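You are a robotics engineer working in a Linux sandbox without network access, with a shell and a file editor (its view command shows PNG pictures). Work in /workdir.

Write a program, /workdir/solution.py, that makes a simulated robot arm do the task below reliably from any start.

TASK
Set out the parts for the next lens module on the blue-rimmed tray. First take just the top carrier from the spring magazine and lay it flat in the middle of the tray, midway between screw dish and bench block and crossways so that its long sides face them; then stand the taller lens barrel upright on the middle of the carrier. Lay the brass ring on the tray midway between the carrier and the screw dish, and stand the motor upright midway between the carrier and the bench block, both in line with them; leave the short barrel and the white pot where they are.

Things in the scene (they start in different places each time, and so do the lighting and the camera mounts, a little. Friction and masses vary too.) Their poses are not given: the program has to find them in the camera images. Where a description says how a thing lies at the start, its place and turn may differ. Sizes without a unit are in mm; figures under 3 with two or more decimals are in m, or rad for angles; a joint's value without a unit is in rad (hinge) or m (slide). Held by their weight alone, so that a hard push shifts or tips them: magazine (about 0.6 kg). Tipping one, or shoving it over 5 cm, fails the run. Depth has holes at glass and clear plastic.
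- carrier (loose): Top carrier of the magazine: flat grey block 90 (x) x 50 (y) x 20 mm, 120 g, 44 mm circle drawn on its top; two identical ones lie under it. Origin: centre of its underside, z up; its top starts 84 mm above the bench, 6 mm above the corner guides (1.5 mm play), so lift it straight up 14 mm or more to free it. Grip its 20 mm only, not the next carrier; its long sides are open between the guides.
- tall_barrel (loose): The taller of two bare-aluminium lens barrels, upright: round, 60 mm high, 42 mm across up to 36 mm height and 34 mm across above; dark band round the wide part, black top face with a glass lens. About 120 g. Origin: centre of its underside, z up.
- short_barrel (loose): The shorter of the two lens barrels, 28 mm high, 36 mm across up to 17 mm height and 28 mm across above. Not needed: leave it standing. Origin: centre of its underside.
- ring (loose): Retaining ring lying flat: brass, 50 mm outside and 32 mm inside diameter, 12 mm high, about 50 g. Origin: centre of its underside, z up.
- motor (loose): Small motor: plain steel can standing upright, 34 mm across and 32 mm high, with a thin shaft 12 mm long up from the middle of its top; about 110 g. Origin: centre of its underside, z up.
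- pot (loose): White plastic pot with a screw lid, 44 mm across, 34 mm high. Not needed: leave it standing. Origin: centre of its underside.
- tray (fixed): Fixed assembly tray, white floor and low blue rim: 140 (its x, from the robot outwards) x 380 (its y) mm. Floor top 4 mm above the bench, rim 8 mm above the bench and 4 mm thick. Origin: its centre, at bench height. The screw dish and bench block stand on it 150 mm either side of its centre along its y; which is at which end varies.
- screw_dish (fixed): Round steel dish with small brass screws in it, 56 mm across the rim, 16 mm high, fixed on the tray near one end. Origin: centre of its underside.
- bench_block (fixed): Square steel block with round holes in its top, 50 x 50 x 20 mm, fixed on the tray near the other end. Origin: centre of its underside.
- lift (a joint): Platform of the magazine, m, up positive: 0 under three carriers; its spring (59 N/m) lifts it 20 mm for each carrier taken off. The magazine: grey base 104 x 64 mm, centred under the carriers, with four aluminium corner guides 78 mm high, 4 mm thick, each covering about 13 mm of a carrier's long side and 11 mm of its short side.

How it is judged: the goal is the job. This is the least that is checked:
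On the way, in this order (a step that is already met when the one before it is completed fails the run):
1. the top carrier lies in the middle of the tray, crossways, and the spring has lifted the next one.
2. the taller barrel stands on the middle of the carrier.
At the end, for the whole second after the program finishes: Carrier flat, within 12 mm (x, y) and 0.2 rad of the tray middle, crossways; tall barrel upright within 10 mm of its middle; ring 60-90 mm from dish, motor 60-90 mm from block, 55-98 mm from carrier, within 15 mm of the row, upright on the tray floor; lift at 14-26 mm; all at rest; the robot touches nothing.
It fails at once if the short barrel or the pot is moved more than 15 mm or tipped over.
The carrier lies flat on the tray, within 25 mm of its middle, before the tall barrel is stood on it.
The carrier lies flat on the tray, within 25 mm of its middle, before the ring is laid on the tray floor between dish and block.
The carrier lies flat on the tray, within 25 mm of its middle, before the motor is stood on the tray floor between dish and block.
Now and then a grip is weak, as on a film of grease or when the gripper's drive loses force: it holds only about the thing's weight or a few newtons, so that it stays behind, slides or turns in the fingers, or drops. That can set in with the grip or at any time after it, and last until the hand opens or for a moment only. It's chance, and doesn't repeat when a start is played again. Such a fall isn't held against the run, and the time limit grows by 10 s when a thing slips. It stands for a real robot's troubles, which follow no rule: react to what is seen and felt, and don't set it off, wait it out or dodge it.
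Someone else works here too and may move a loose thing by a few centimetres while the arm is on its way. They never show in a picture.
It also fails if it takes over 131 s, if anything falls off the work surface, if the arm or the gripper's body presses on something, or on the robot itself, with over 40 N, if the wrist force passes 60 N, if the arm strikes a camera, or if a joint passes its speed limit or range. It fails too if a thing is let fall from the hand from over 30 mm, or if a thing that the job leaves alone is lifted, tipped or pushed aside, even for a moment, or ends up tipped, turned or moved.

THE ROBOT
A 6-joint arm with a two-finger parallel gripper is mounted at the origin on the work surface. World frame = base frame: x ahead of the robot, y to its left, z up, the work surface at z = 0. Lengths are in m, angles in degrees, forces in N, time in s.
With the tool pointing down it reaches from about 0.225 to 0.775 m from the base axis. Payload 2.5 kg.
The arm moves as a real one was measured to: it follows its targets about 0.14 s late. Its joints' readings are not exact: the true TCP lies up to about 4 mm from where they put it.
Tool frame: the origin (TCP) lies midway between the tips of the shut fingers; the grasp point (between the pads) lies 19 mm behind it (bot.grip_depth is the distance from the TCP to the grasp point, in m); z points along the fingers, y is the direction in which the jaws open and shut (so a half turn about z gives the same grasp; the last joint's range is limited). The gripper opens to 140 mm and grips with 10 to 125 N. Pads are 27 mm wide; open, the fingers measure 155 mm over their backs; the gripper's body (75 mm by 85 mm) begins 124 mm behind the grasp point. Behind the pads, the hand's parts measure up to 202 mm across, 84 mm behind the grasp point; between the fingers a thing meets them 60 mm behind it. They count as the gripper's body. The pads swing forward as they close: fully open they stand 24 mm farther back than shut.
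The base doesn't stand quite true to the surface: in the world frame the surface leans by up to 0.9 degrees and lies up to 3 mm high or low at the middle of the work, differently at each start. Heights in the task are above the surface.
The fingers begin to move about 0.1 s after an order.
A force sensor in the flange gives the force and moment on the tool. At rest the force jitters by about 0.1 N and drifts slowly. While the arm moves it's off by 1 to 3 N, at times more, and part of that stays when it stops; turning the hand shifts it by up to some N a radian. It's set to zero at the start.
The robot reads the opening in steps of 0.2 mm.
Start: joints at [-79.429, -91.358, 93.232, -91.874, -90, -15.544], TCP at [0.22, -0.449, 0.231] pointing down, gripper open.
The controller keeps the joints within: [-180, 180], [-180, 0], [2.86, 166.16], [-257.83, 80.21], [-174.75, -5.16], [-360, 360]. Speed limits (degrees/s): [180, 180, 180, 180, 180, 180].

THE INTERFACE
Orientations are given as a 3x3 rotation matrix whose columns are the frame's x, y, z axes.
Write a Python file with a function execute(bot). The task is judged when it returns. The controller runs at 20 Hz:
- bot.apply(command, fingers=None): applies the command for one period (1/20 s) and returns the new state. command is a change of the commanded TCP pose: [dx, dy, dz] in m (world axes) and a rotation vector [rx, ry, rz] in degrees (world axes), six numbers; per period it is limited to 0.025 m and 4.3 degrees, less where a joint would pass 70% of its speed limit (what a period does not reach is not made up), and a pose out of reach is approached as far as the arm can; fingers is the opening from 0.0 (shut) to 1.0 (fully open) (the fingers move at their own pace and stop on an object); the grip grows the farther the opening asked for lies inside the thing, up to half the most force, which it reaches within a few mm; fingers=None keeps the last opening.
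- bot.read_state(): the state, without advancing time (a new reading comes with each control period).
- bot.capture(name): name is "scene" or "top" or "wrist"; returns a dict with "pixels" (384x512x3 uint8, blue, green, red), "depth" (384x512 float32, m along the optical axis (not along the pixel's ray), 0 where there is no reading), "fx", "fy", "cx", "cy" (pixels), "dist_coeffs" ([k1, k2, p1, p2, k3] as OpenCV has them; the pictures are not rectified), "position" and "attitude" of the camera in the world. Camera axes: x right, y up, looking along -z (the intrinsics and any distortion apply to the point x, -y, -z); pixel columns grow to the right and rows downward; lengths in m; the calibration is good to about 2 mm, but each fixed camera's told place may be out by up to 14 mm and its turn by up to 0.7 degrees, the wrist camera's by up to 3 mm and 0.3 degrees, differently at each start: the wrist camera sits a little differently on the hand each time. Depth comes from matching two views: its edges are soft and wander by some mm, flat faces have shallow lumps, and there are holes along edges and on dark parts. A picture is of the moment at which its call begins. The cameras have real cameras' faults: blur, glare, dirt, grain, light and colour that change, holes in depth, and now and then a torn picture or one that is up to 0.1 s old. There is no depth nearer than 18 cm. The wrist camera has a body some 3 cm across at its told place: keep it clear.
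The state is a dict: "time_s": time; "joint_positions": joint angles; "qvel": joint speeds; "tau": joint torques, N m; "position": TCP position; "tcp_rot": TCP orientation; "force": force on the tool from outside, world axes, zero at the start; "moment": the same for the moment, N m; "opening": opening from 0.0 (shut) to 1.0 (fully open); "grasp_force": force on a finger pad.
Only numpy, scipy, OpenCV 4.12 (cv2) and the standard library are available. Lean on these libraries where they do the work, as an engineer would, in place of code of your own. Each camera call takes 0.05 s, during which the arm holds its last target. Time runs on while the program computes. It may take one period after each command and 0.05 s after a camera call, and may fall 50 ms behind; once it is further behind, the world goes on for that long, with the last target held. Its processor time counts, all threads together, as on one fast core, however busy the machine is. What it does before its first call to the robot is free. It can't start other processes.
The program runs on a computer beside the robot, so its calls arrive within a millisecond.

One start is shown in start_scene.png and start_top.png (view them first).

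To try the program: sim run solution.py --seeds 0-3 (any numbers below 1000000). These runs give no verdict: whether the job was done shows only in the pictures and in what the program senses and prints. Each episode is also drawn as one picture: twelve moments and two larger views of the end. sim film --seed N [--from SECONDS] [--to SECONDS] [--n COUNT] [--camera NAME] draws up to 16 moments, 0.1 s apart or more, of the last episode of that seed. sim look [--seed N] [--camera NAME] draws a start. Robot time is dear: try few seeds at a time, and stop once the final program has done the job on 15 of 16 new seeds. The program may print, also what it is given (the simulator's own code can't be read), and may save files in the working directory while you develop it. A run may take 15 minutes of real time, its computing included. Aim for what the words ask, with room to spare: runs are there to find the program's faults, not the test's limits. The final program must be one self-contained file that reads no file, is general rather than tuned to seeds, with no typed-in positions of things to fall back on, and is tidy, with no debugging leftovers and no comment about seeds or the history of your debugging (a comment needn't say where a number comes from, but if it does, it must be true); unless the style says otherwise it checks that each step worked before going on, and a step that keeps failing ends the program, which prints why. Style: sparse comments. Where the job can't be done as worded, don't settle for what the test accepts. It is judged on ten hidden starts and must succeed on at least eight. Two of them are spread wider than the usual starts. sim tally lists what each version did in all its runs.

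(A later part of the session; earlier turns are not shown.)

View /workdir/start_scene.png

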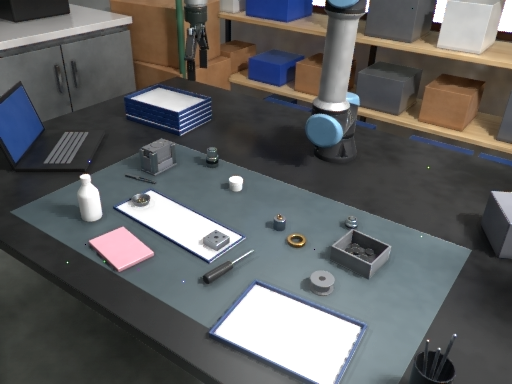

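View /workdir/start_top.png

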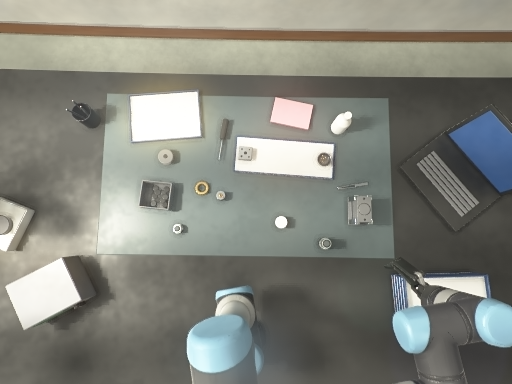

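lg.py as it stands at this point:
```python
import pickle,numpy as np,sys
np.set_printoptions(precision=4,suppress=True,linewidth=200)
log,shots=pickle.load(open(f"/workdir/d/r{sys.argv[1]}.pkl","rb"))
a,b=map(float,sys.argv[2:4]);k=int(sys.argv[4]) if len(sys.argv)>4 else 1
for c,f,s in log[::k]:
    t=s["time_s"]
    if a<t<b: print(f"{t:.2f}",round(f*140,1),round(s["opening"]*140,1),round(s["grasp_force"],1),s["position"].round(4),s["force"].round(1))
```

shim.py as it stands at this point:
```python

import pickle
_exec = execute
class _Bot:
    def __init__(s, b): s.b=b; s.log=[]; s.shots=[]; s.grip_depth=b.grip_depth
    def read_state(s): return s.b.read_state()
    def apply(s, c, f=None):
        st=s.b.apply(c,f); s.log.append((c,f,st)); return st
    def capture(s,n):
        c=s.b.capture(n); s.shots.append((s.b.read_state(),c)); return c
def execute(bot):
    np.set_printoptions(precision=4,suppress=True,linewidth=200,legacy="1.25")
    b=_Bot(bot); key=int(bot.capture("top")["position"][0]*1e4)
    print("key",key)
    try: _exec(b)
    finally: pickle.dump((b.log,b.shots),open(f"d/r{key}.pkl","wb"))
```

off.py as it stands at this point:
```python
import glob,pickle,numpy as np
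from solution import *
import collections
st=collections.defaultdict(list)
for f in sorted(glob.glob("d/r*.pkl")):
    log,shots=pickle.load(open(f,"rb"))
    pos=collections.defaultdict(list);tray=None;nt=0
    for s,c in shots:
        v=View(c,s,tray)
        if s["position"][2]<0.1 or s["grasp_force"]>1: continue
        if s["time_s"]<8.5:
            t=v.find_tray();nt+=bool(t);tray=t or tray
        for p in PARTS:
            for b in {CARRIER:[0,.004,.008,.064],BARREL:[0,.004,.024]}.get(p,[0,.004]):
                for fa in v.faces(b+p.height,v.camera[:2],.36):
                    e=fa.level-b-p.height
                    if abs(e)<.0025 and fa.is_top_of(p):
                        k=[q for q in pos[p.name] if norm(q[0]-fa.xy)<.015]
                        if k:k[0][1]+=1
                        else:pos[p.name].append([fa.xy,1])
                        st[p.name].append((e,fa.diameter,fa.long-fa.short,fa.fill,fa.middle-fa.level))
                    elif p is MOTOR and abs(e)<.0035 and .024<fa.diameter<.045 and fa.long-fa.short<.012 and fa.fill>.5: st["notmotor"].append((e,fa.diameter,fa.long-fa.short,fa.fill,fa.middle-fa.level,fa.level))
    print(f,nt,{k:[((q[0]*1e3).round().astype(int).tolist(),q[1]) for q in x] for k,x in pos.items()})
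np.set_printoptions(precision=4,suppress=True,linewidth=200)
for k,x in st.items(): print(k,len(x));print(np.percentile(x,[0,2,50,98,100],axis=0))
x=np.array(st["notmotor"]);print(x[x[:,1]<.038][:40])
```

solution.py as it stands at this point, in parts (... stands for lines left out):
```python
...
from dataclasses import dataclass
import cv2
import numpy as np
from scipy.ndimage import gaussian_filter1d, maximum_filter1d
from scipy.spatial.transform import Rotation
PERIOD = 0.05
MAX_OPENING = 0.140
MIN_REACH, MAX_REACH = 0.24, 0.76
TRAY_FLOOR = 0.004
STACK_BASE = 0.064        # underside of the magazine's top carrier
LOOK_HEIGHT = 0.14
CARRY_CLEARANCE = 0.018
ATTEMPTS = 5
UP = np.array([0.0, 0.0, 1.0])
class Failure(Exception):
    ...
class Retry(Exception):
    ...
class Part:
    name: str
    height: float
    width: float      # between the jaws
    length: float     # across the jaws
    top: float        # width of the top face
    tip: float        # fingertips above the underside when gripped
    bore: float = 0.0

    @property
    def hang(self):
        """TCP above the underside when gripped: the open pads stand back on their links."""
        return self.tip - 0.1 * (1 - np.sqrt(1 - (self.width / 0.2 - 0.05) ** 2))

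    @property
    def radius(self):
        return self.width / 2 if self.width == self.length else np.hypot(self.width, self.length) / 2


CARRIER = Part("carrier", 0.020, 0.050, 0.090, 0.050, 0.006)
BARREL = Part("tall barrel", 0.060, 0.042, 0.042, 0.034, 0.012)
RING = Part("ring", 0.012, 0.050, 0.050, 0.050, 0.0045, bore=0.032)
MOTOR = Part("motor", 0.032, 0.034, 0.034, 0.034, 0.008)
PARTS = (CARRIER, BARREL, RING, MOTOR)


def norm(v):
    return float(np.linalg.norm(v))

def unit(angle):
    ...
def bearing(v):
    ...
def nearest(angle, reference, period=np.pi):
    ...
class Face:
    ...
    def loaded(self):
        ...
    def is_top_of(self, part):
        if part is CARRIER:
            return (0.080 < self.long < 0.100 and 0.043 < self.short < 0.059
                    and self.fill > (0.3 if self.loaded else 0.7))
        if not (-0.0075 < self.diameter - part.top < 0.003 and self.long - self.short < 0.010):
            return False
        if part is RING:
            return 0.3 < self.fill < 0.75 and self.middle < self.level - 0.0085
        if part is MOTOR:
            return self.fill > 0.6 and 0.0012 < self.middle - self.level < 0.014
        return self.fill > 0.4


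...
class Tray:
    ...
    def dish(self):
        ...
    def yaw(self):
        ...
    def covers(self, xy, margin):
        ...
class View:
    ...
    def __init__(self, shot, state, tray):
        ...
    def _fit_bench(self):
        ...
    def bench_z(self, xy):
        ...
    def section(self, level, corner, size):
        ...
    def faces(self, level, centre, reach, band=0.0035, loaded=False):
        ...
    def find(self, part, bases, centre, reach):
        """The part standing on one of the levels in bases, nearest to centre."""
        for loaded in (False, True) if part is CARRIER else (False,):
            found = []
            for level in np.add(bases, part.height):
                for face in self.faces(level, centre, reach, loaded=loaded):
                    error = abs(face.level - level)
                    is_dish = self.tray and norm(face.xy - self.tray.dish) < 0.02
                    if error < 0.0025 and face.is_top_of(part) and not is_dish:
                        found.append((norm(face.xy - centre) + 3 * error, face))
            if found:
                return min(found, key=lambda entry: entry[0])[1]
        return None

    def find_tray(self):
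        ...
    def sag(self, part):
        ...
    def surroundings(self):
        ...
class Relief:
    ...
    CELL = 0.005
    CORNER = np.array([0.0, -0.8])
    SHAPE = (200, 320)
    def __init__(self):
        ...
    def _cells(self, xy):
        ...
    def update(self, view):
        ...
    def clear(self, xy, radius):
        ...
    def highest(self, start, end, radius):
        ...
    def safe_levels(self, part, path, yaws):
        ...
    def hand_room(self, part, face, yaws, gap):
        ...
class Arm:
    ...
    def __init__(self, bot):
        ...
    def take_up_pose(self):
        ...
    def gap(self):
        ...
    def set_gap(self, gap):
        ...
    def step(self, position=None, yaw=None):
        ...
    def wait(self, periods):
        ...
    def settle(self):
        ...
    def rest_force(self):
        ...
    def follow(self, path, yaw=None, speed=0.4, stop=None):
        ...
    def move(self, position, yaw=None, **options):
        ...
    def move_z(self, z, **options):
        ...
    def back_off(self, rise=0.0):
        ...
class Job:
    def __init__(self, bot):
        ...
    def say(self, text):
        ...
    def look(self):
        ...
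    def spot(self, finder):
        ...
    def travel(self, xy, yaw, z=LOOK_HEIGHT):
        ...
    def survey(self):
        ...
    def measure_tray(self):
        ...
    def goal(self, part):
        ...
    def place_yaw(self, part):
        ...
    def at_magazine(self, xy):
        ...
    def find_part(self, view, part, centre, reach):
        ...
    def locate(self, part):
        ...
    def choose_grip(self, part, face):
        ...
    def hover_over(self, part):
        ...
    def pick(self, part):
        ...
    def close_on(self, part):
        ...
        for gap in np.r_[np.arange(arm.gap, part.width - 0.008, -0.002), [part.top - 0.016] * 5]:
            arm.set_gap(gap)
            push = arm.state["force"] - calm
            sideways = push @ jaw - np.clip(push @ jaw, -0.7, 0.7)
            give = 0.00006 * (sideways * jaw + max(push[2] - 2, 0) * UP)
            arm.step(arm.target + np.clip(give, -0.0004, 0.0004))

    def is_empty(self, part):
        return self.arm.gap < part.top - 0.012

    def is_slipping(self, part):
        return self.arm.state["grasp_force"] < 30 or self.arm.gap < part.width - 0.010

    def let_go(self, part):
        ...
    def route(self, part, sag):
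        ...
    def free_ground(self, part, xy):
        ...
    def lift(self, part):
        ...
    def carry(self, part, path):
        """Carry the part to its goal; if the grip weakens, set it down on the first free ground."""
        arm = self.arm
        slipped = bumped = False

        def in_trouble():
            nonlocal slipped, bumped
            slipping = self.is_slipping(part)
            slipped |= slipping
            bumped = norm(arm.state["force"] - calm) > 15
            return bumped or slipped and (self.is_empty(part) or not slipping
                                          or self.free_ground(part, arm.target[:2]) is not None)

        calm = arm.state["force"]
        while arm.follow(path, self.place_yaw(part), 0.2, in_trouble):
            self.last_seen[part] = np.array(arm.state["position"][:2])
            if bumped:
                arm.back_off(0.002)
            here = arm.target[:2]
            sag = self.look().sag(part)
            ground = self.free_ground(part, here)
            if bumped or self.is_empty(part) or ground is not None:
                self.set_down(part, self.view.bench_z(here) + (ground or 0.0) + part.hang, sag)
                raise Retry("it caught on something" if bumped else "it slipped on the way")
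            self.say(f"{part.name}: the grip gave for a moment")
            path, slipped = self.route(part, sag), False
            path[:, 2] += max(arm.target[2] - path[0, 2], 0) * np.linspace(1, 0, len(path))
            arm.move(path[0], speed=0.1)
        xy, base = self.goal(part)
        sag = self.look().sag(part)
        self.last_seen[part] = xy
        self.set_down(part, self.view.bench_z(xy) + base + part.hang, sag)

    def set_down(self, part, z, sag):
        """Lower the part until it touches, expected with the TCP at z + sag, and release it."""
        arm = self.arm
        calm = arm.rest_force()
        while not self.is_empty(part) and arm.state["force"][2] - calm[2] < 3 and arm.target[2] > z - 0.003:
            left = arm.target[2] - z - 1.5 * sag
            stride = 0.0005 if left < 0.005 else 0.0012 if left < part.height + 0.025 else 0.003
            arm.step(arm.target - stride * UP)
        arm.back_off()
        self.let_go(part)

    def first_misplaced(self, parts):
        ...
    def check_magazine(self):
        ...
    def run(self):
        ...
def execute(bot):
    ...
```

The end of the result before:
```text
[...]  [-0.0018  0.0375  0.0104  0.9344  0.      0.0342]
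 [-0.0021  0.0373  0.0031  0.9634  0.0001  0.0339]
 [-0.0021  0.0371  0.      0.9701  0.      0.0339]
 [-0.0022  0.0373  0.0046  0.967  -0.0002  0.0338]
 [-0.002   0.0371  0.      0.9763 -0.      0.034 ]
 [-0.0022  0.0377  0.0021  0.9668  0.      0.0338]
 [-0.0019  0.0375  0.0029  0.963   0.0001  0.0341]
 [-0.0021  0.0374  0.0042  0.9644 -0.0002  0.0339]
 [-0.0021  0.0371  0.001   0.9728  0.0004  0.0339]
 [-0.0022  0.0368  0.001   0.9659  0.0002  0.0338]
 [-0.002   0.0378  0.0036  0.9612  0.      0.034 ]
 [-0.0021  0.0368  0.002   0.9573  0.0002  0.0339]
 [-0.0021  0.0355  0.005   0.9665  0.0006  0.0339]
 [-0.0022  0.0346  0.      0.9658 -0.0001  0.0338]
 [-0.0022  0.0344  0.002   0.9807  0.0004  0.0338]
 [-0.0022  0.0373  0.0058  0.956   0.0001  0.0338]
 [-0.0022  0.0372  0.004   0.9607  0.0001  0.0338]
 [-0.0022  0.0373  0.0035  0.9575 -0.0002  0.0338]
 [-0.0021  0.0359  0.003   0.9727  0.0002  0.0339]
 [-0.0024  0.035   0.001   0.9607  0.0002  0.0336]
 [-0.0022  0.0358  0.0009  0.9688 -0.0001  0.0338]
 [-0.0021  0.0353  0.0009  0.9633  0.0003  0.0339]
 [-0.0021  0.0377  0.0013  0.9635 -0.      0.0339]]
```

```bash
cd /workdir; cat > o2.py <<'E'
import pickle,numpy as np
from solution import *
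for key,p,xy in((3678,MOTOR,(.366,.265)),(3202,RING,(.464,.32))):
    log,shots=pickle.load(open(f"d/r{key}.pkl","rb"))
    for s,c in shots:
        v=View(c,s,None)
        for b in (0,.004):
            for f in v.faces(b+p.height,np.array(xy),.015):
                if f.is_top_of(p): print(s["time_s"],b,f,v.camera)
E
python3 o2.py
cat > e3.py <<'E'
exec(open("ed.py").read())
rep("return 0.3 < self.fill < 0.75 and self.middle < self.level - 0.0085","return 0.4 < self.fill < 0.75 and 0.0085 < self.level - self.middle < 0.02")
rep("return self.fill > 0.6 and 0.0012 < self.middle - self.level < 0.014","return self.fill > 0.7 and 0.0014 < self.middle - self.level < 0.014   # the shaft")
rep("    bore: float = 0.0\n","    bore: float = 0.0\n    slack: float = 0.0025   # how far the top face may be from its proper level\n")
rep("0.034, 0.034, 0.008)","0.034, 0.034, 0.008, slack=0.0012)")
rep("error < 0.0025 and","error < part.slack and")
open("solution.py","w").write(s)
E
python3 e3.py; sed -i 's/abs(e)<.0025 and/abs(e)<p.slack and/' off.py; python3 off.py | head -13 | grep -c ', 1)'; python3 off.py | grep -E "3202|3678"
```

```text
9.8417 0.004 Face(xy=array([0.36583241, 0.2646073 ]), level=0.03387657180428505, z=0.03744645413898478, long=np.float64(0.03863032150268555), short=np.float64(0.029868019104003905), diameter=np.float64(0.03392651689225682), angle=np.float64(-0.9528004049519326), fill=0.7277486910994765, middle=0.03938079625368118) [0.48239012 0.26718897 0.36318306]
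2
d/r3202.pkl 5 {'carrier': [([389, -430], 5), ([611, 101], 3)], 'tall barrel': [([477, 9], 8), ([610, 102], 11)], 'ring': [([433, -199], 8), ([606, 28], 16)], 'motor': [([444, 228], 6), ([616, 174], 4)]}
d/r3678.pkl 5 {'tall barrel': [([456, 14], 9), ([639, -102], 11)], 'ring': [([459, -121], 10), ([633, -180], 16)], 'motor': [([404, -265], 7), ([644, -31], 4)], 'carrier': [([463, 243], 8), ([640, -105], 3)]}
```

```bash
cd /workdir; cat > inj.py <<'E'

_apply=_Bot.apply; _st=dict(n=0,left=0,done=set())
def _inj(s,c,f=None):
    st=s.b.read_state(); _st["n"]=_st["n"]+1 if st["grasp_force"]>40 else 0
    kind=round(st["opening"]*14), st["position"][2]>.2
    w=st["opening"]*140
    name="motor" if w<34 else "barrel" if w<42 else "wide%d"%("barrel" in _st.get("seen",()))
    if _st["n"]>3: _st.setdefault("seen",set()).add(name)
    if _st["n"]==WHEN.get(name,-1) and name not in _st["done"]:
        _st["done"].add(name);_st["left"]=6;_st["f"]=(w+10)/140;print("INJECT",name,st["time_s"],st["position"])
    if _st["left"]: _st["left"]-=1;f=_st["f"]
    return _apply(s,c,f)
_Bot.apply=_inj
E
(cat solution.py shim.py inj.py; echo 'WHEN={"wide0":48,"motor":42}') > dev.py; sim run dev.py --seeds 16-17;(cat solution.py shim.py inj.py; echo 'WHEN={"barrel":42,"wide1":45}') > dev.py; sim run dev.py --seeds 18-19
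```

```text
seed 16: stopped at 86.75 s: the program stopped with an error, or used up its computing time (86.75 s, 0.5 s of it while the program computed)
  peaks (forces smoothed over 0.04 s; joint_speed as a share of its limit): {'wrist_N': 36.86, 'joint_speed': 0.48}; upsets: ['tall_barrel was moved 20 mm at 4.2 s']
  printed:
    Traceback (most recent call last):
      File "/workdir/dev.py", line 740, in execute
        finally: pickle.dump((b.log,b.shots),open(f"d/r{key}.pkl","wb"))
                 ~~~~~~~~~~~^^^^^^^^^^^^^^^^^^^^^^^^^^^^^^^^^^^^^^^^^^^^
    OSError: [Errno 27] File too large
    key 3242
    INJECT wide0 15.25 [0.603  0.2612 0.0992]
     17.4 s: carrier: it slipped on the way
     29.5 s: in place: carrier (1 mm)
     45.5 s: in place: carrier (1 mm), tall barrel (1 mm)
     55.4 s: ring: it slipped as it was lifted
     69.6 s: in place: carrier (1 mm), tall barrel (1 mm), ring (0 mm)
    INJECT motor 77.4 [0.5771 0.0626 0.0384]
     79.3 s: motor: it slipped on the way
    Stopped: the motor is nowhere to be seen the right way up
seed 17: stopped at 85.93 s: the program stopped with an error, or used up its computing time (85.93 s, 0.53 s of it while the program computed)
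  peaks (forces smoothed over 0.04 s; joint_speed as a share of its limit): {'wrist_N': 37.14, 'joint_speed': 0.43}
  printed:
    Traceback (most recent call last):
      File "/workdir/dev.py", line 740, in execute
        finally: pickle.dump((b.log,b.shots),open(f"d/r{key}.pkl","wb"))
                 ~~~~~~~~~~~^^^^^^^^^^^^^^^^^^^^^^^^^^^^^^^^^^^^^^^^^^^^
    OSError: [Errno 27] File too large
    key 3472
    INJECT wide0 15.2333 [ 0.5011 -0.2634  0.1   ]
     17.4 s: carrier: it slipped on the way
     29.4 s: in place: carrier (0 mm)
     45.0 s: in place: carrier (1 mm), tall barrel (1 mm)
     59.4 s: in place: carrier (1 mm), tall barrel (1 mm), ring (4 mm)
    INJECT motor 67.4833 [ 0.4132 -0.1216  0.0317]
     69.7 s: motor: it slipped on the way
     85.5 s: in place: carrier (1 mm), tall barrel (1 mm), ring (4 mm), motor (4 mm)
     85.5 s: all four parts are set out
seed 16 drawn, picture: /workdir/pics/film_19_16.png
seed 17 drawn, picture: /workdir/pics/film_19_17.png
2 run
seed 18: ran (44.3 s, 0.7 s of it while the program computed)
  peaks (forces smoothed over 0.04 s; joint_speed as a share of its limit): {'wrist_N': 9.18, 'joint_speed': 0.4}; upsets: ['tall_barrel was moved 35 mm at 7.6 s']
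  printed:
    key 3254
     23.6 s: in place: carrier (1 mm)
    INJECT barrel 34.1583 [ 0.4714 -0.0463  0.0588]
     36.4 s: tall barrel: it slipped on the way
    Stopped: the tall barrel is nowhere to be seen the right way up
seed 19: stopped at 101.62 s: the program stopped with an error, or used up its computing time (101.62 s, 0.57 s of it while the program computed)
  peaks (forces smoothed over 0.04 s; joint_speed as a share of its limit): {'wrist_N': 11.77, 'joint_speed': 0.45}
  printed:
    Traceback (most recent call last):
      File "/workdir/dev.py", line 740, in execute
        finally: pickle.dump((b.log,b.shots),open(f"d/r{key}.pkl","wb"))
                 ~~~~~~~~~~~^^^^^^^^^^^^^^^^^^^^^^^^^^^^^^^^^^^^^^^^^^^^
    OSError: [Errno 27] File too large
    key 3445
     23.2 s: in place: carrier (2 mm)
    INJECT barrel 33.3167 [ 0.5372 -0.0854  0.0487]
     35.2 s: tall barrel: it slipped on the way
     43.9 s: tall barrel: it slipped as it was lifted
     57.7 s: in place: carrier (1 mm), tall barrel (1 mm)
    INJECT wide1 66.4667 [ 0.5367 -0.0191  0.0573]
     68.3 s: ring: it slipped on the way
     83.6 s: in place: carrier (2 mm), tall barrel (1 mm), ring (3 mm)
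    101.2 s: in place: carrier (1 mm), tall barrel (1 mm), ring (3 mm), motor (1 mm)
    101.2 s: all four parts are set out
seed 18 drawn, picture: /workdir/pics/film_21_18.png
seed 19 drawn, picture: /workdir/pics/film_21_19.png
2 run
```

View /workdir/pics/film_19_16.png

View /workdir/pics/film_21_18.png

```bash
cd /workdir; rm d/r3242.pkl d/r3472.pkl d/r3445.pkl; sim film --seed 16 --from 15 --to 18 --n 12 --camera wrist;  sim film --seed 18 --from 34 --to 36.5 --n 12 --camera wrist; python3 lg.py 3254 34 36
```

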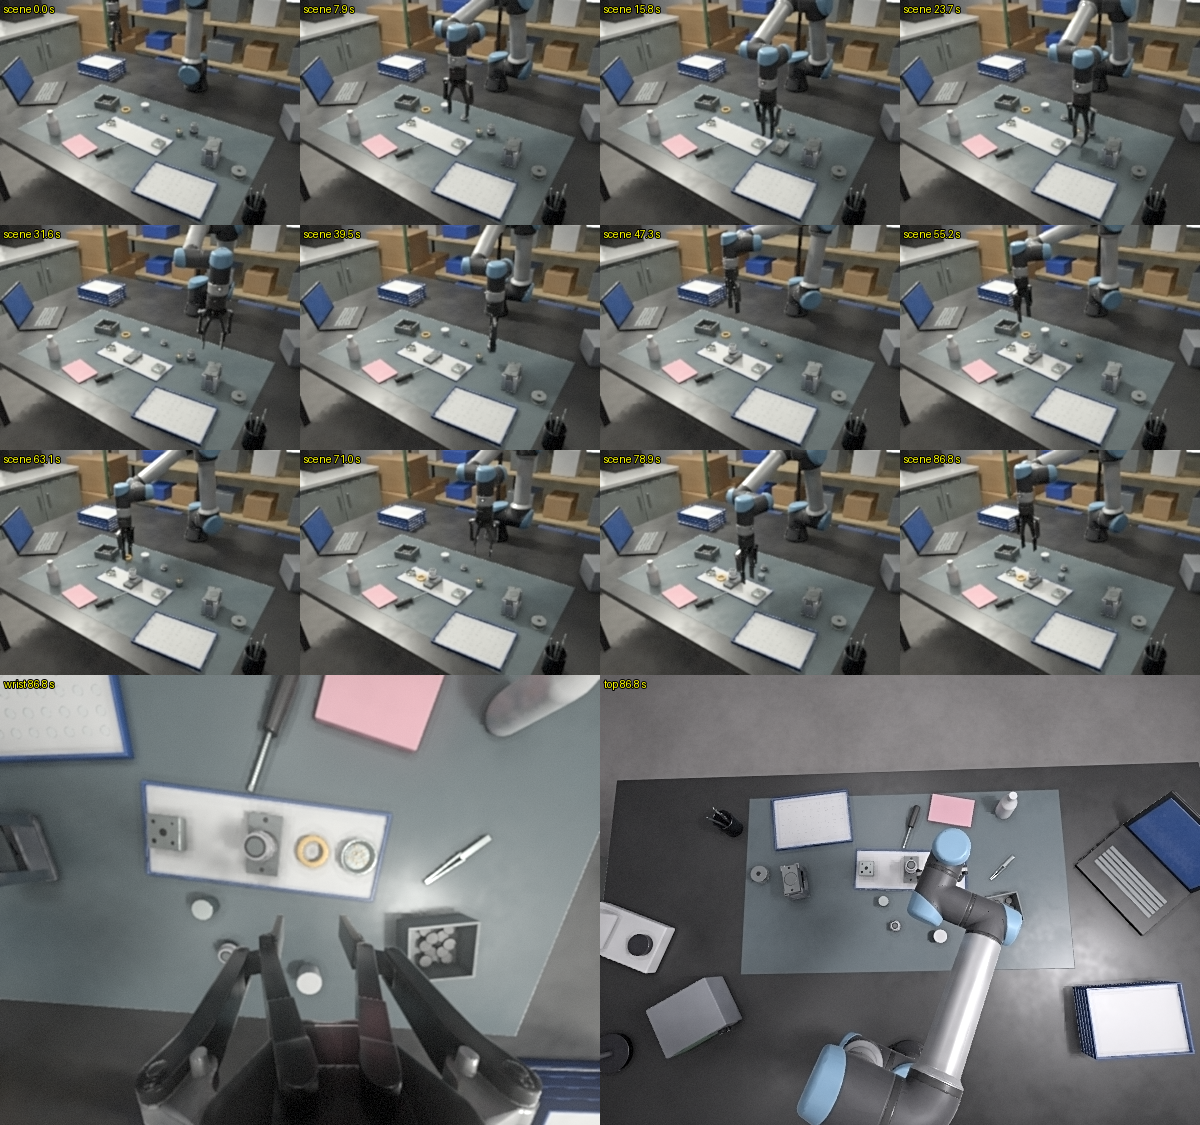

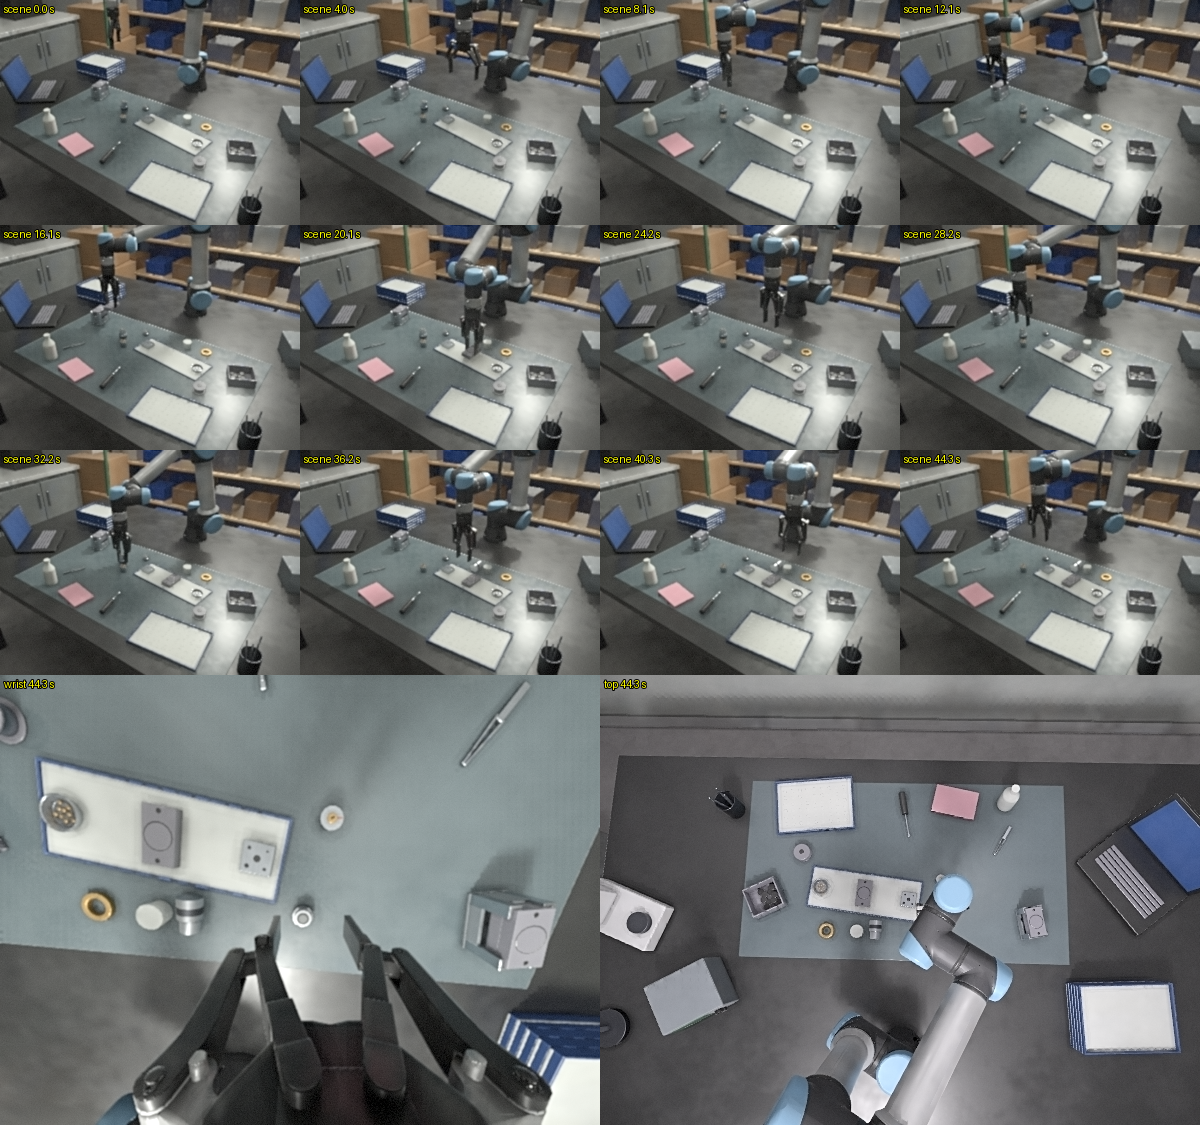

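```text
picture: /workdir/pics/part_0_16.png
picture: /workdir/pics/part_1_18.png
34.01 18.0 37.8 61.5 [ 0.475  -0.0733  0.0584] [ 0.5 -2.3 -1.1]
34.06 18.0 37.8 61.5 [ 0.4736 -0.0644  0.0586] [ 0.5 -2.9 -1.5]
34.11 18.0 37.8 61.5 [ 0.4724 -0.0554  0.0588] [-0.4 -3.  -1.1]
34.16 18.0 37.8 61.5 [ 0.4714 -0.0463  0.0588] [ 0.4 -2.5 -0.3]
34.21 47.8 37.8 61.5 [ 0.4708 -0.0371  0.0589] [ 0.7 -2.2 -1.6]
34.26 47.8 37.8 61.5 [ 0.4705 -0.0278  0.0589] [ 0.3 -3.6 -2. ]
34.31 47.8 46.6 0.0 [ 0.4704 -0.0184  0.059 ] [ 0.2 -2.4  0.5]
34.36 47.8 47.7 0.0 [ 0.4707 -0.0091  0.059 ] [-0.2 -3.1  0.2]
34.41 47.8 47.7 0.0 [0.4712 0.0001 0.0591] [ 0.2 -3.3  0.1]
34.46 47.8 47.7 0.0 [0.472  0.0094 0.0591] [ 1.4 -2.6  0.1]
34.51 18.0 47.7 0.0 [0.4731 0.0185 0.0591] [ 0.3 -3.2 -1. ]
34.56 18.0 47.7 0.0 [0.4745 0.0275 0.0592] [ 0.2 -2.5 -0.4]
34.61 18.0 37.8 0.0 [0.4761 0.0363 0.0592] [-0.3 -2.8  0.1]
34.66 18.0 25.4 0.0 [0.4779 0.045  0.0593] [ 0.1 -2.1  0. ]
34.71 18.0 18.3 0.0 [0.4799 0.0533 0.0594] [-0.5 -2.8 -0.2]
34.76 18.0 18.0 0.0 [0.482  0.0613 0.0594] [-0.1 -1.2  0.4]
34.81 18.0 18.0 0.0 [0.4837 0.0674 0.0595] [ 0.4 -2.2 -0.4]
34.86 18.0 18.0 0.0 [0.4846 0.0709 0.0596] [ 0.3 -1.9  0.2]
34.91 18.0 18.0 0.0 [0.485  0.0726 0.0595] [ 0.1 -2.5 -0.2]
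34.96 18.0 18.0 0.0 [0.4852 0.0735 0.0595] [ 0.1 -2.4  0. ]
35.01 18.0 18.0 0.0 [0.4854 0.0739 0.0595] [-0. -3.  0.]
35.06 18.0 18.0 0.0 [0.4854 0.0741 0.0595] [ 0.5 -2.8 -0.1]
35.11 18.0 18.0 0.0 [0.4855 0.0742 0.0595] [ 0.4 -2.8  0.1]
35.21 18.0 18.0 0.0 [0.4855 0.0742 0.0595] [ 0.5 -2.9  0.1]
35.26 18.0 18.0 0.0 [0.4855 0.0742 0.0595] [ 0.3 -2.6  0.1]
35.31 18.0 18.0 0.0 [0.4855 0.0742 0.0595] [ 0.6 -3.3  0.4]
35.36 18.0 18.0 0.0 [0.4855 0.0742 0.0595] [ 0.1 -3.1  0.3]
35.41 58.0 18.0 0.0 [0.4855 0.0742 0.0595] [ 0.1 -2.9  0.1]
35.46 58.0 18.0 0.0 [0.4855 0.0742 0.0595] [ 0.1 -2.9  0.3]
35.51 58.0 27.9 0.0 [0.4855 0.0742 0.0595] [ 0.1 -3.   0.2]
35.56 58.0 40.4 0.0 [0.4855 0.0742 0.0595] [ 0.2 -3.2  0.3]
35.61 58.0 52.9 0.0 [0.4855 0.0742 0.0595] [ 0.1 -3.1  0.2]
35.66 58.0 57.8 0.0 [0.4855 0.0742 0.0595] [ 0.2 -2.9  0.4]
35.71 58.0 58.0 0.0 [0.4855 0.0742 0.0595] [ 0.4 -2.8  0.4]
35.76 58.0 58.0 0.0 [0.4855 0.0742 0.0595] [ 0.2 -3.1 -0.3]
35.81 58.0 58.0 0.0 [0.4855 0.0742 0.0595] [ 0.1 -2.8  0.4]
35.86 58.0 58.0 0.0 [0.4854 0.0743 0.0598] [ 0.5 -3.  -0.7]
35.91 58.0 58.0 0.0 [0.4853 0.0743 0.0612] [ 0.7 -3.1 -1.1]
35.96 58.0 58.0 0.0 [0.4852 0.0743 0.0643] [ 0.6 -2.7 -1.4]
```

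View /workdir/pics/part_0_16.png

```bash
cd /workdir; sed -i 's/s.shots.append((s.b.read_state(),c)); //' shim.py; (cat solution.py shim.py inj.py; echo 'WHEN={"wide0":48}; PARTS_=1
Job.check_magazine=lambda s:(_ for _ in ()).throw(Failure("test end"))') > dev.py; sim run dev.py --seeds 17; python3 - <<'E'
import pickle,numpy as np
log,_=pickle.load(open("/workdir/d/r3472.pkl","rb"))
i=int(np.argmax([np.linalg.norm(s["force"]) for c,f,s in log]))
for c,f,s in log[i-10:i+8]: print(f'{s["time_s"]:.2f}',c[:3].round(4),round(f*140,1),round(s["opening"]*140,1),round(s["grasp_force"],1),s["position"].round(4),s["force"].round(1))
E
```

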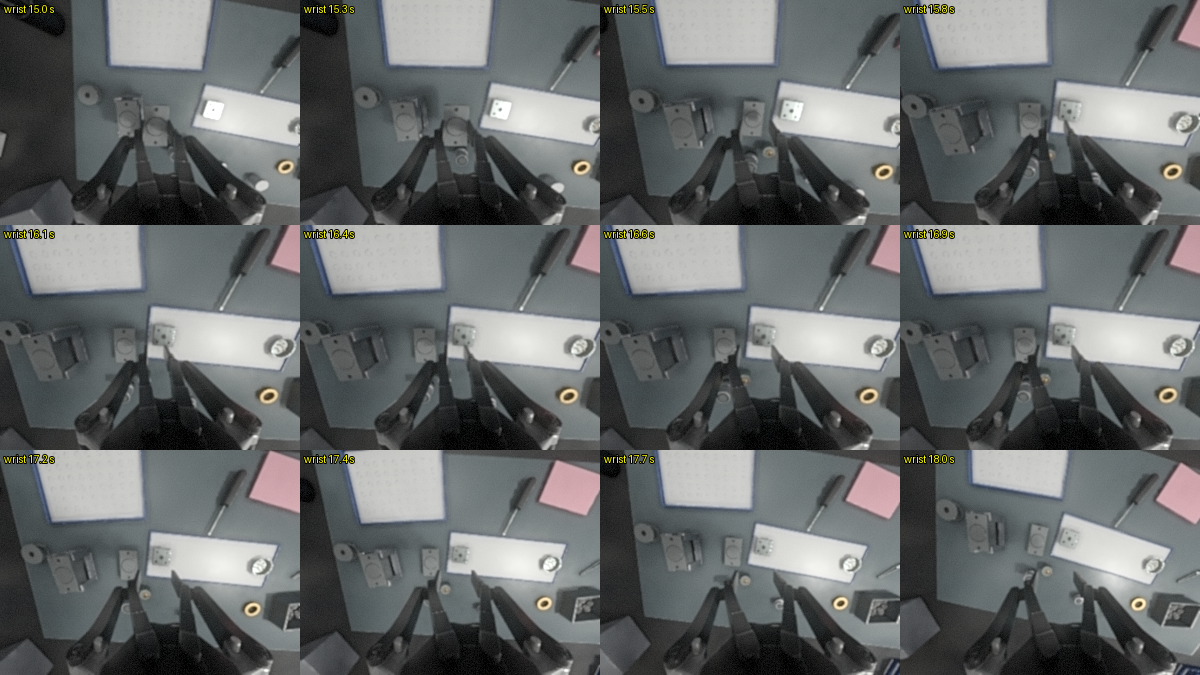

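```text
seed 17: ran (30.56 s, 0.11 s of it while the program computed)
  peaks (forces smoothed over 0.04 s; joint_speed as a share of its limit): {'wrist_N': 9.33, 'joint_speed': 0.36}
  printed:
    key 3472
    INJECT wide0 14.8083 [ 0.501  -0.2631  0.1002]
     17.0 s: carrier: it slipped on the way
     29.2 s: in place: carrier (2 mm)
    Stopped: test end
seed 17 drawn, picture: /workdir/pics/film_22_17.png
1 run
26.66 [ 0.      0.     -0.0005] 34.0 47.3 60.7 [0.616  0.0086 0.0183] [-0.8 -0.8 -0.3]
26.71 [ 0.      0.     -0.0005] 34.0 47.3 60.7 [0.616  0.0086 0.0177] [-0.9 -1.  -0.2]
26.76 [ 0.      0.     -0.0005] 34.0 47.3 60.7 [0.616  0.0086 0.0172] [-1.3 -1.2 -0.1]
26.81 [ 0.      0.     -0.0005] 34.0 47.3 60.7 [0.616  0.0086 0.0167] [-0.6 -0.9  0.2]
26.86 [ 0.      0.     -0.0005] 34.0 47.3 60.7 [0.616  0.0086 0.0162] [-0.9 -0.8  0.2]
26.91 [ 0.      0.     -0.0005] 34.0 47.3 60.7 [0.616  0.0086 0.0157] [-1.2 -0.6 -0.4]
26.96 [ 0.      0.     -0.0005] 34.0 47.3 60.7 [0.616  0.0086 0.0152] [-0.5 -1.  -0.2]
27.01 [ 0.      0.     -0.0005] 34.0 47.3 60.7 [0.616  0.0086 0.0147] [-1.1 -1.4  0.1]
27.06 [ 0.      0.     -0.0005] 34.0 47.3 60.7 [0.616  0.0086 0.0142] [-0.9 -1.  -0.4]
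27.11 [ 0.      0.     -0.0005] 34.0 47.3 61.2 [0.6161 0.0086 0.0138] [-3.  -1.1  7.2]
27.16 [-0.      0.      0.0013] 34.0 47.3 61.5 [0.6163 0.0086 0.0138] [-3.6 -0.8 11.2]
27.21 [0. 0. 0.] 66.0 47.3 61.1 [0.6164 0.0086 0.0139] [-2.2 -0.9  6.6]
27.26 [0. 0. 0.] 66.0 47.3 60.9 [0.6164 0.0086 0.0139] [-0.8 -1.3  2.8]
27.31 [0. 0. 0.] 66.0 57.2 0.0 [0.6161 0.0086 0.0138] [-1.  -0.7  1. ]
27.36 [0. 0. 0.] 66.0 65.4 0.0 [0.6161 0.0086 0.0138] [-1.  -0.8  0.7]
27.41 [0. 0. 0.] 66.0 66.0 0.0 [0.6161 0.0086 0.0138] [-0.9 -1.   0.6]
27.46 [0. 0. 0.] 66.0 66.0 0.0 [0.6161 0.0086 0.0138] [-0.9 -1.   0.8]
27.51 [0. 0. 0.] 66.0 66.0 0.0 [0.6161 0.0086 0.0138] [-0.9 -0.4  0.8]
```

```bash
cd /workdir; cat > e4.py <<'E'
exec(open("ed.py").read())
rep('''            return bumped or slipped and (self.is_empty(part) or not slipping
                                          or self.free_ground(part, arm.target[:2]) is not None)
''','''            gone = arm.state["grasp_force"] < 1
            return bumped or gone or slipped and (not slipping or self.free_ground(part, arm.target[:2]) is not None)
''')
rep('''        while arm.follow(path, self.place_yaw(part), 0.2, in_trouble):''','''        speed = 0.14 if part in (BARREL, MOTOR) else 0.2
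        while arm.follow(path, self.place_yaw(part), speed, in_trouble):''')
rep('''(ground or 0.0) + part.hang, sag)''','''(ground or 0.0) + part.hang, max(sag, part.height - part.tip))''')
rep('''            if bumped or self.is_empty(part) or ground is not None:
                self.set_down(part, self.view.bench_z(here) + (ground or 0.0) + part.hang, max(sag, part.height - part.tip))
''','''            if bumped or self.is_slipping(part) or ground is not None:
                z = self.view.bench_z(here) + (ground or 0.0) + part.hang
                self.set_down(part, z, max(sag, part.height - part.tip))
''')
rep("expected with the TCP at z + sag, and release it.","expected with the TCP between z and z + sag, and release it.")
rep("left = arm.target[2] - z - 1.5 * sag","left = arm.target[2] - z - 1.2 * sag")
rep("0.0012 if left < part.height + 0.025 else","0.0012 if left < 0.045 else")
open("solution.py","w").write(s)
E
python3 e4.py; (cat solution.py shim.py inj.py; echo 'WHEN={"motor":42,"barrel":42}') > dev.py; sim run dev.py --seeds 17; python3 - <<'E'
import pickle,numpy as np
log,_=pickle.load(open("/workdir/d/r3472.pkl","rb"))
i=int(np.argmax([np.linalg.norm(s["force"]) for c,f,s in log]))
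for c,f,s in log[i-14:i+6]: print(f'{s["time_s"]:.2f}',c[:3].round(4),round(f*140,1),round(s["opening"]*140,1),round(s["grasp_force"],1),s["position"].round(4),s["force"].round(1))
E
```

```text
seed 17: ran (89.28 s, 0.12 s of it while the program computed)
  peaks (forces smoothed over 0.04 s; joint_speed as a share of its limit): {'wrist_N': 40.86, 'joint_speed': 0.43}
  printed:
    key 3472
     20.7 s: in place: carrier (1 mm)
    INJECT barrel 31.775 [0.5047 0.1536 0.042 ]
     33.7 s: tall barrel: it slipped on the way
     45.6 s: in place: carrier (1 mm), tall barrel (1 mm)
     60.0 s: in place: carrier (1 mm), tall barrel (1 mm), ring (5 mm)
    INJECT motor 68.175 [ 0.4247 -0.1704  0.0313]
     70.4 s: motor: it slipped on the way
     87.6 s: in place: carrier (1 mm), tall barrel (1 mm), ring (5 mm), motor (4 mm)
     87.6 s: all four parts are set out
seed 17 drawn, picture: /workdir/pics/film_23_17.png
1 run
68.67 [0. 0. 0.] 18.0 19.4 14.9 [ 0.4189 -0.1439  0.0336] [-3.5  4.1 33.6]
68.72 [0. 0. 0.] 18.0 18.1 9.8 [ 0.418  -0.1434  0.0328] [-0.3 -2.4 20.2]
68.78 [-0.0006  0.0004 -0.0006] 18.0 18.0 9.5 [ 0.418  -0.1435  0.0328] [-1.1 -1.4 19.2]
68.83 [-0.0006  0.0004 -0.0006] 18.0 18.0 11.3 [ 0.418  -0.1435  0.0328] [-1.1 -1.7 23. ]
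68.88 [0. 0. 0.] 18.0 18.0 14.1 [ 0.4179 -0.1435  0.0327] [-1.4 -1.5 28.5]
68.92 [0. 0. 0.] 18.0 18.0 15.5 [ 0.4179 -0.1435  0.0326] [-1.2 -1.6 31.1]
68.97 [0. 0. 0.] 18.0 18.0 16.0 [ 0.4179 -0.1435  0.0326] [-0.8 -1.7 32.2]
69.03 [0. 0. 0.] 18.0 18.0 16.2 [ 0.4179 -0.1435  0.0326] [-0.8 -1.6 32.7]
69.08 [0. 0. 0.] 18.0 18.0 16.3 [ 0.4179 -0.1435  0.0326] [-0.7 -1.9 33. ]
69.17 [0. 0. 0.] 18.0 18.0 16.3 [ 0.4179 -0.1434  0.0326] [-0.7 -1.3 33.6]
69.22 [0. 0. 0.] 18.0 18.0 16.4 [ 0.4179 -0.1434  0.0326] [-0.4 -1.5 33. ]
69.28 [0. 0. 0.] 18.0 18.0 16.5 [ 0.4179 -0.1435  0.0326] [-0.9 -1.7 33.5]
69.33 [-0.  0. -0.] 18.0 18.0 16.7 [ 0.4179 -0.1435  0.0326] [-1.2 -1.9 33.8]
69.38 [0. 0. 0.] 50.0 18.0 16.7 [ 0.4179 -0.1435  0.0326] [-1.  -1.5 33.8]
69.42 [0. 0. 0.] 50.0 18.0 16.7 [ 0.4179 -0.1435  0.0326] [-1.2 -1.5 34.1]
69.47 [0. 0. 0.] 50.0 27.9 15.9 [ 0.4176 -0.1429  0.0324] [-3.9  5.1 31.7]
69.53 [0. 0. 0.] 50.0 40.4 8.4 [ 0.4171 -0.1426  0.0319] [-1.8  2.5 17.3]
69.58 [0. 0. 0.] 50.0 49.4 6.8 [ 0.4165 -0.1422  0.0312] [-2.3  0.8 13.4]
69.62 [0. 0. 0.] 50.0 49.9 7.2 [ 0.4165 -0.1422  0.0312] [-2.4  0.3 15. ]
69.67 [0. 0. 0.] 50.0 49.9 7.3 [ 0.4165 -0.1422  0.0311] [-2.6  0.2 15. ]
```

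```bash
cd /workdir; cat > e5.py <<'E'
exec(open("ed.py").read())
rep('''            gone = arm.state["grasp_force"] < 1
            return bumped or gone or slipped and (not slipping or self.free_ground(part, arm.target[:2]) is not None)
''','''            return bumped or self.pads_free() or slipped and (
                not slipping or self.free_ground(part, arm.target[:2]) is not None)
''')
rep('''            if bumped:
                arm.back_off(0.002)
''','''            if bumped or self.pads_free():
                arm.back_off(0.01)
''')
rep('''    def is_empty(self''','''    def pads_free(self):
        return self.arm.state["grasp_force"] < 1

    def is_empty(self''')
open("solution.py","w").write(s)
E
python3 e5.py; (cat solution.py shim.py inj.py; echo 'WHEN={"motor":42}') > dev.py; sim run dev.py --seeds 17;  sim run solution.py --seeds 100-103
```

```text
seed 17: ran (89.38 s, 0.12 s of it while the program computed)
  peaks (forces smoothed over 0.04 s; joint_speed as a share of its limit): {'wrist_N': 11.54, 'joint_speed': 0.43}
  printed:
    key 3472
     20.7 s: in place: carrier (1 mm)
     37.1 s: in place: carrier (1 mm), tall barrel (1 mm)
     51.5 s: in place: carrier (0 mm), tall barrel (1 mm), ring (5 mm)
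    INJECT motor 59.675 [ 0.424  -0.1685  0.0313]
     61.5 s: motor: it slipped on the way
     69.6 s: motor: poor grip, 33 mm at 19 N
     87.7 s: in place: carrier (1 mm), tall barrel (1 mm), ring (5 mm), motor (4 mm)
     87.7 s: all four parts are set out
seed 17 drawn, picture: /workdir/pics/film_24_17.png
1 run
seed 100: ran (68.83 s, 0.07 s of it while the program computed)
  peaks (forces smoothed over 0.04 s; joint_speed as a share of its limit): {'wrist_N': 11.74, 'joint_speed': 0.42}
  printed:
     21.7 s: in place: carrier (0 mm)
     37.7 s: in place: carrier (1 mm), tall barrel (1 mm)
     52.5 s: in place: carrier (1 mm), tall barrel (1 mm), ring (2 mm)
     67.1 s: in place: carrier (0 mm), tall barrel (1 mm), ring (2 mm), motor (2 mm)
     67.1 s: all four parts are set out
seed 101: ran (73.78 s, 0.08 s of it while the program computed)
  peaks (forces smoothed over 0.04 s; joint_speed as a share of its limit): {'wrist_N': 10.19, 'joint_speed': 0.43}
  printed:
     21.9 s: in place: carrier (1 mm)
     39.7 s: in place: carrier (1 mm), tall barrel (1 mm)
     55.5 s: in place: carrier (1 mm), tall barrel (1 mm), ring (3 mm)
     72.1 s: in place: carrier (1 mm), tall barrel (1 mm), ring (3 mm), motor (1 mm)
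     72.1 s: all four parts are set out
seed 102: ran (73.75 s, 0.2 s of it while the program computed)
  peaks (forces smoothed over 0.04 s; joint_speed as a share of its limit): {'wrist_N': 11.0, 'joint_speed': 0.4}; upsets: ['tall_barrel was moved 26 mm at 2.2 s']
  printed:
     15.2 s: carrier: it slipped as it was lifted
     29.1 s: in place: carrier (1 mm)
     43.9 s: in place: carrier (2 mm), tall barrel (2 mm)
     58.1 s: in place: carrier (1 mm), tall barrel (1 mm), ring (2 mm)
     72.0 s: in place: carrier (2 mm), tall barrel (1 mm), ring (2 mm), motor (5 mm)
     72.0 s: all four parts are set out
seed 103: ran (101.68 s, 0.13 s of it while the program computed)
  peaks (forces smoothed over 0.04 s; joint_speed as a share of its limit): {'wrist_N': 12.0, 'joint_speed': 0.43}; upsets: ['tall_barrel was moved 18 mm at 2.6 s']
  printed:
     17.0 s: carrier: it slipped as it was lifted
     27.0 s: carrier: it slipped as it was lifted
     41.5 s: in place: carrier (2 mm)
     52.3 s: tall barrel: it slipped as it was lifted
     64.8 s: in place: carrier (2 mm), tall barrel (2 mm)
     80.2 s: in place: carrier (2 mm), tall barrel (1 mm), ring (0 mm)
    100.0 s: in place: carrier (1 mm), tall barrel (1 mm), ring (1 mm), motor (3 mm)
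    100.0 s: all four parts are set out
seed 100 drawn, picture: /workdir/pics/film_28_100.png
seed 101 drawn, picture: /workdir/pics/film_28_101.png
seed 102 drawn, picture: /workdir/pics/film_28_102.png
seed 103 drawn, picture: /workdir/pics/film_28_103.png
4 run
```

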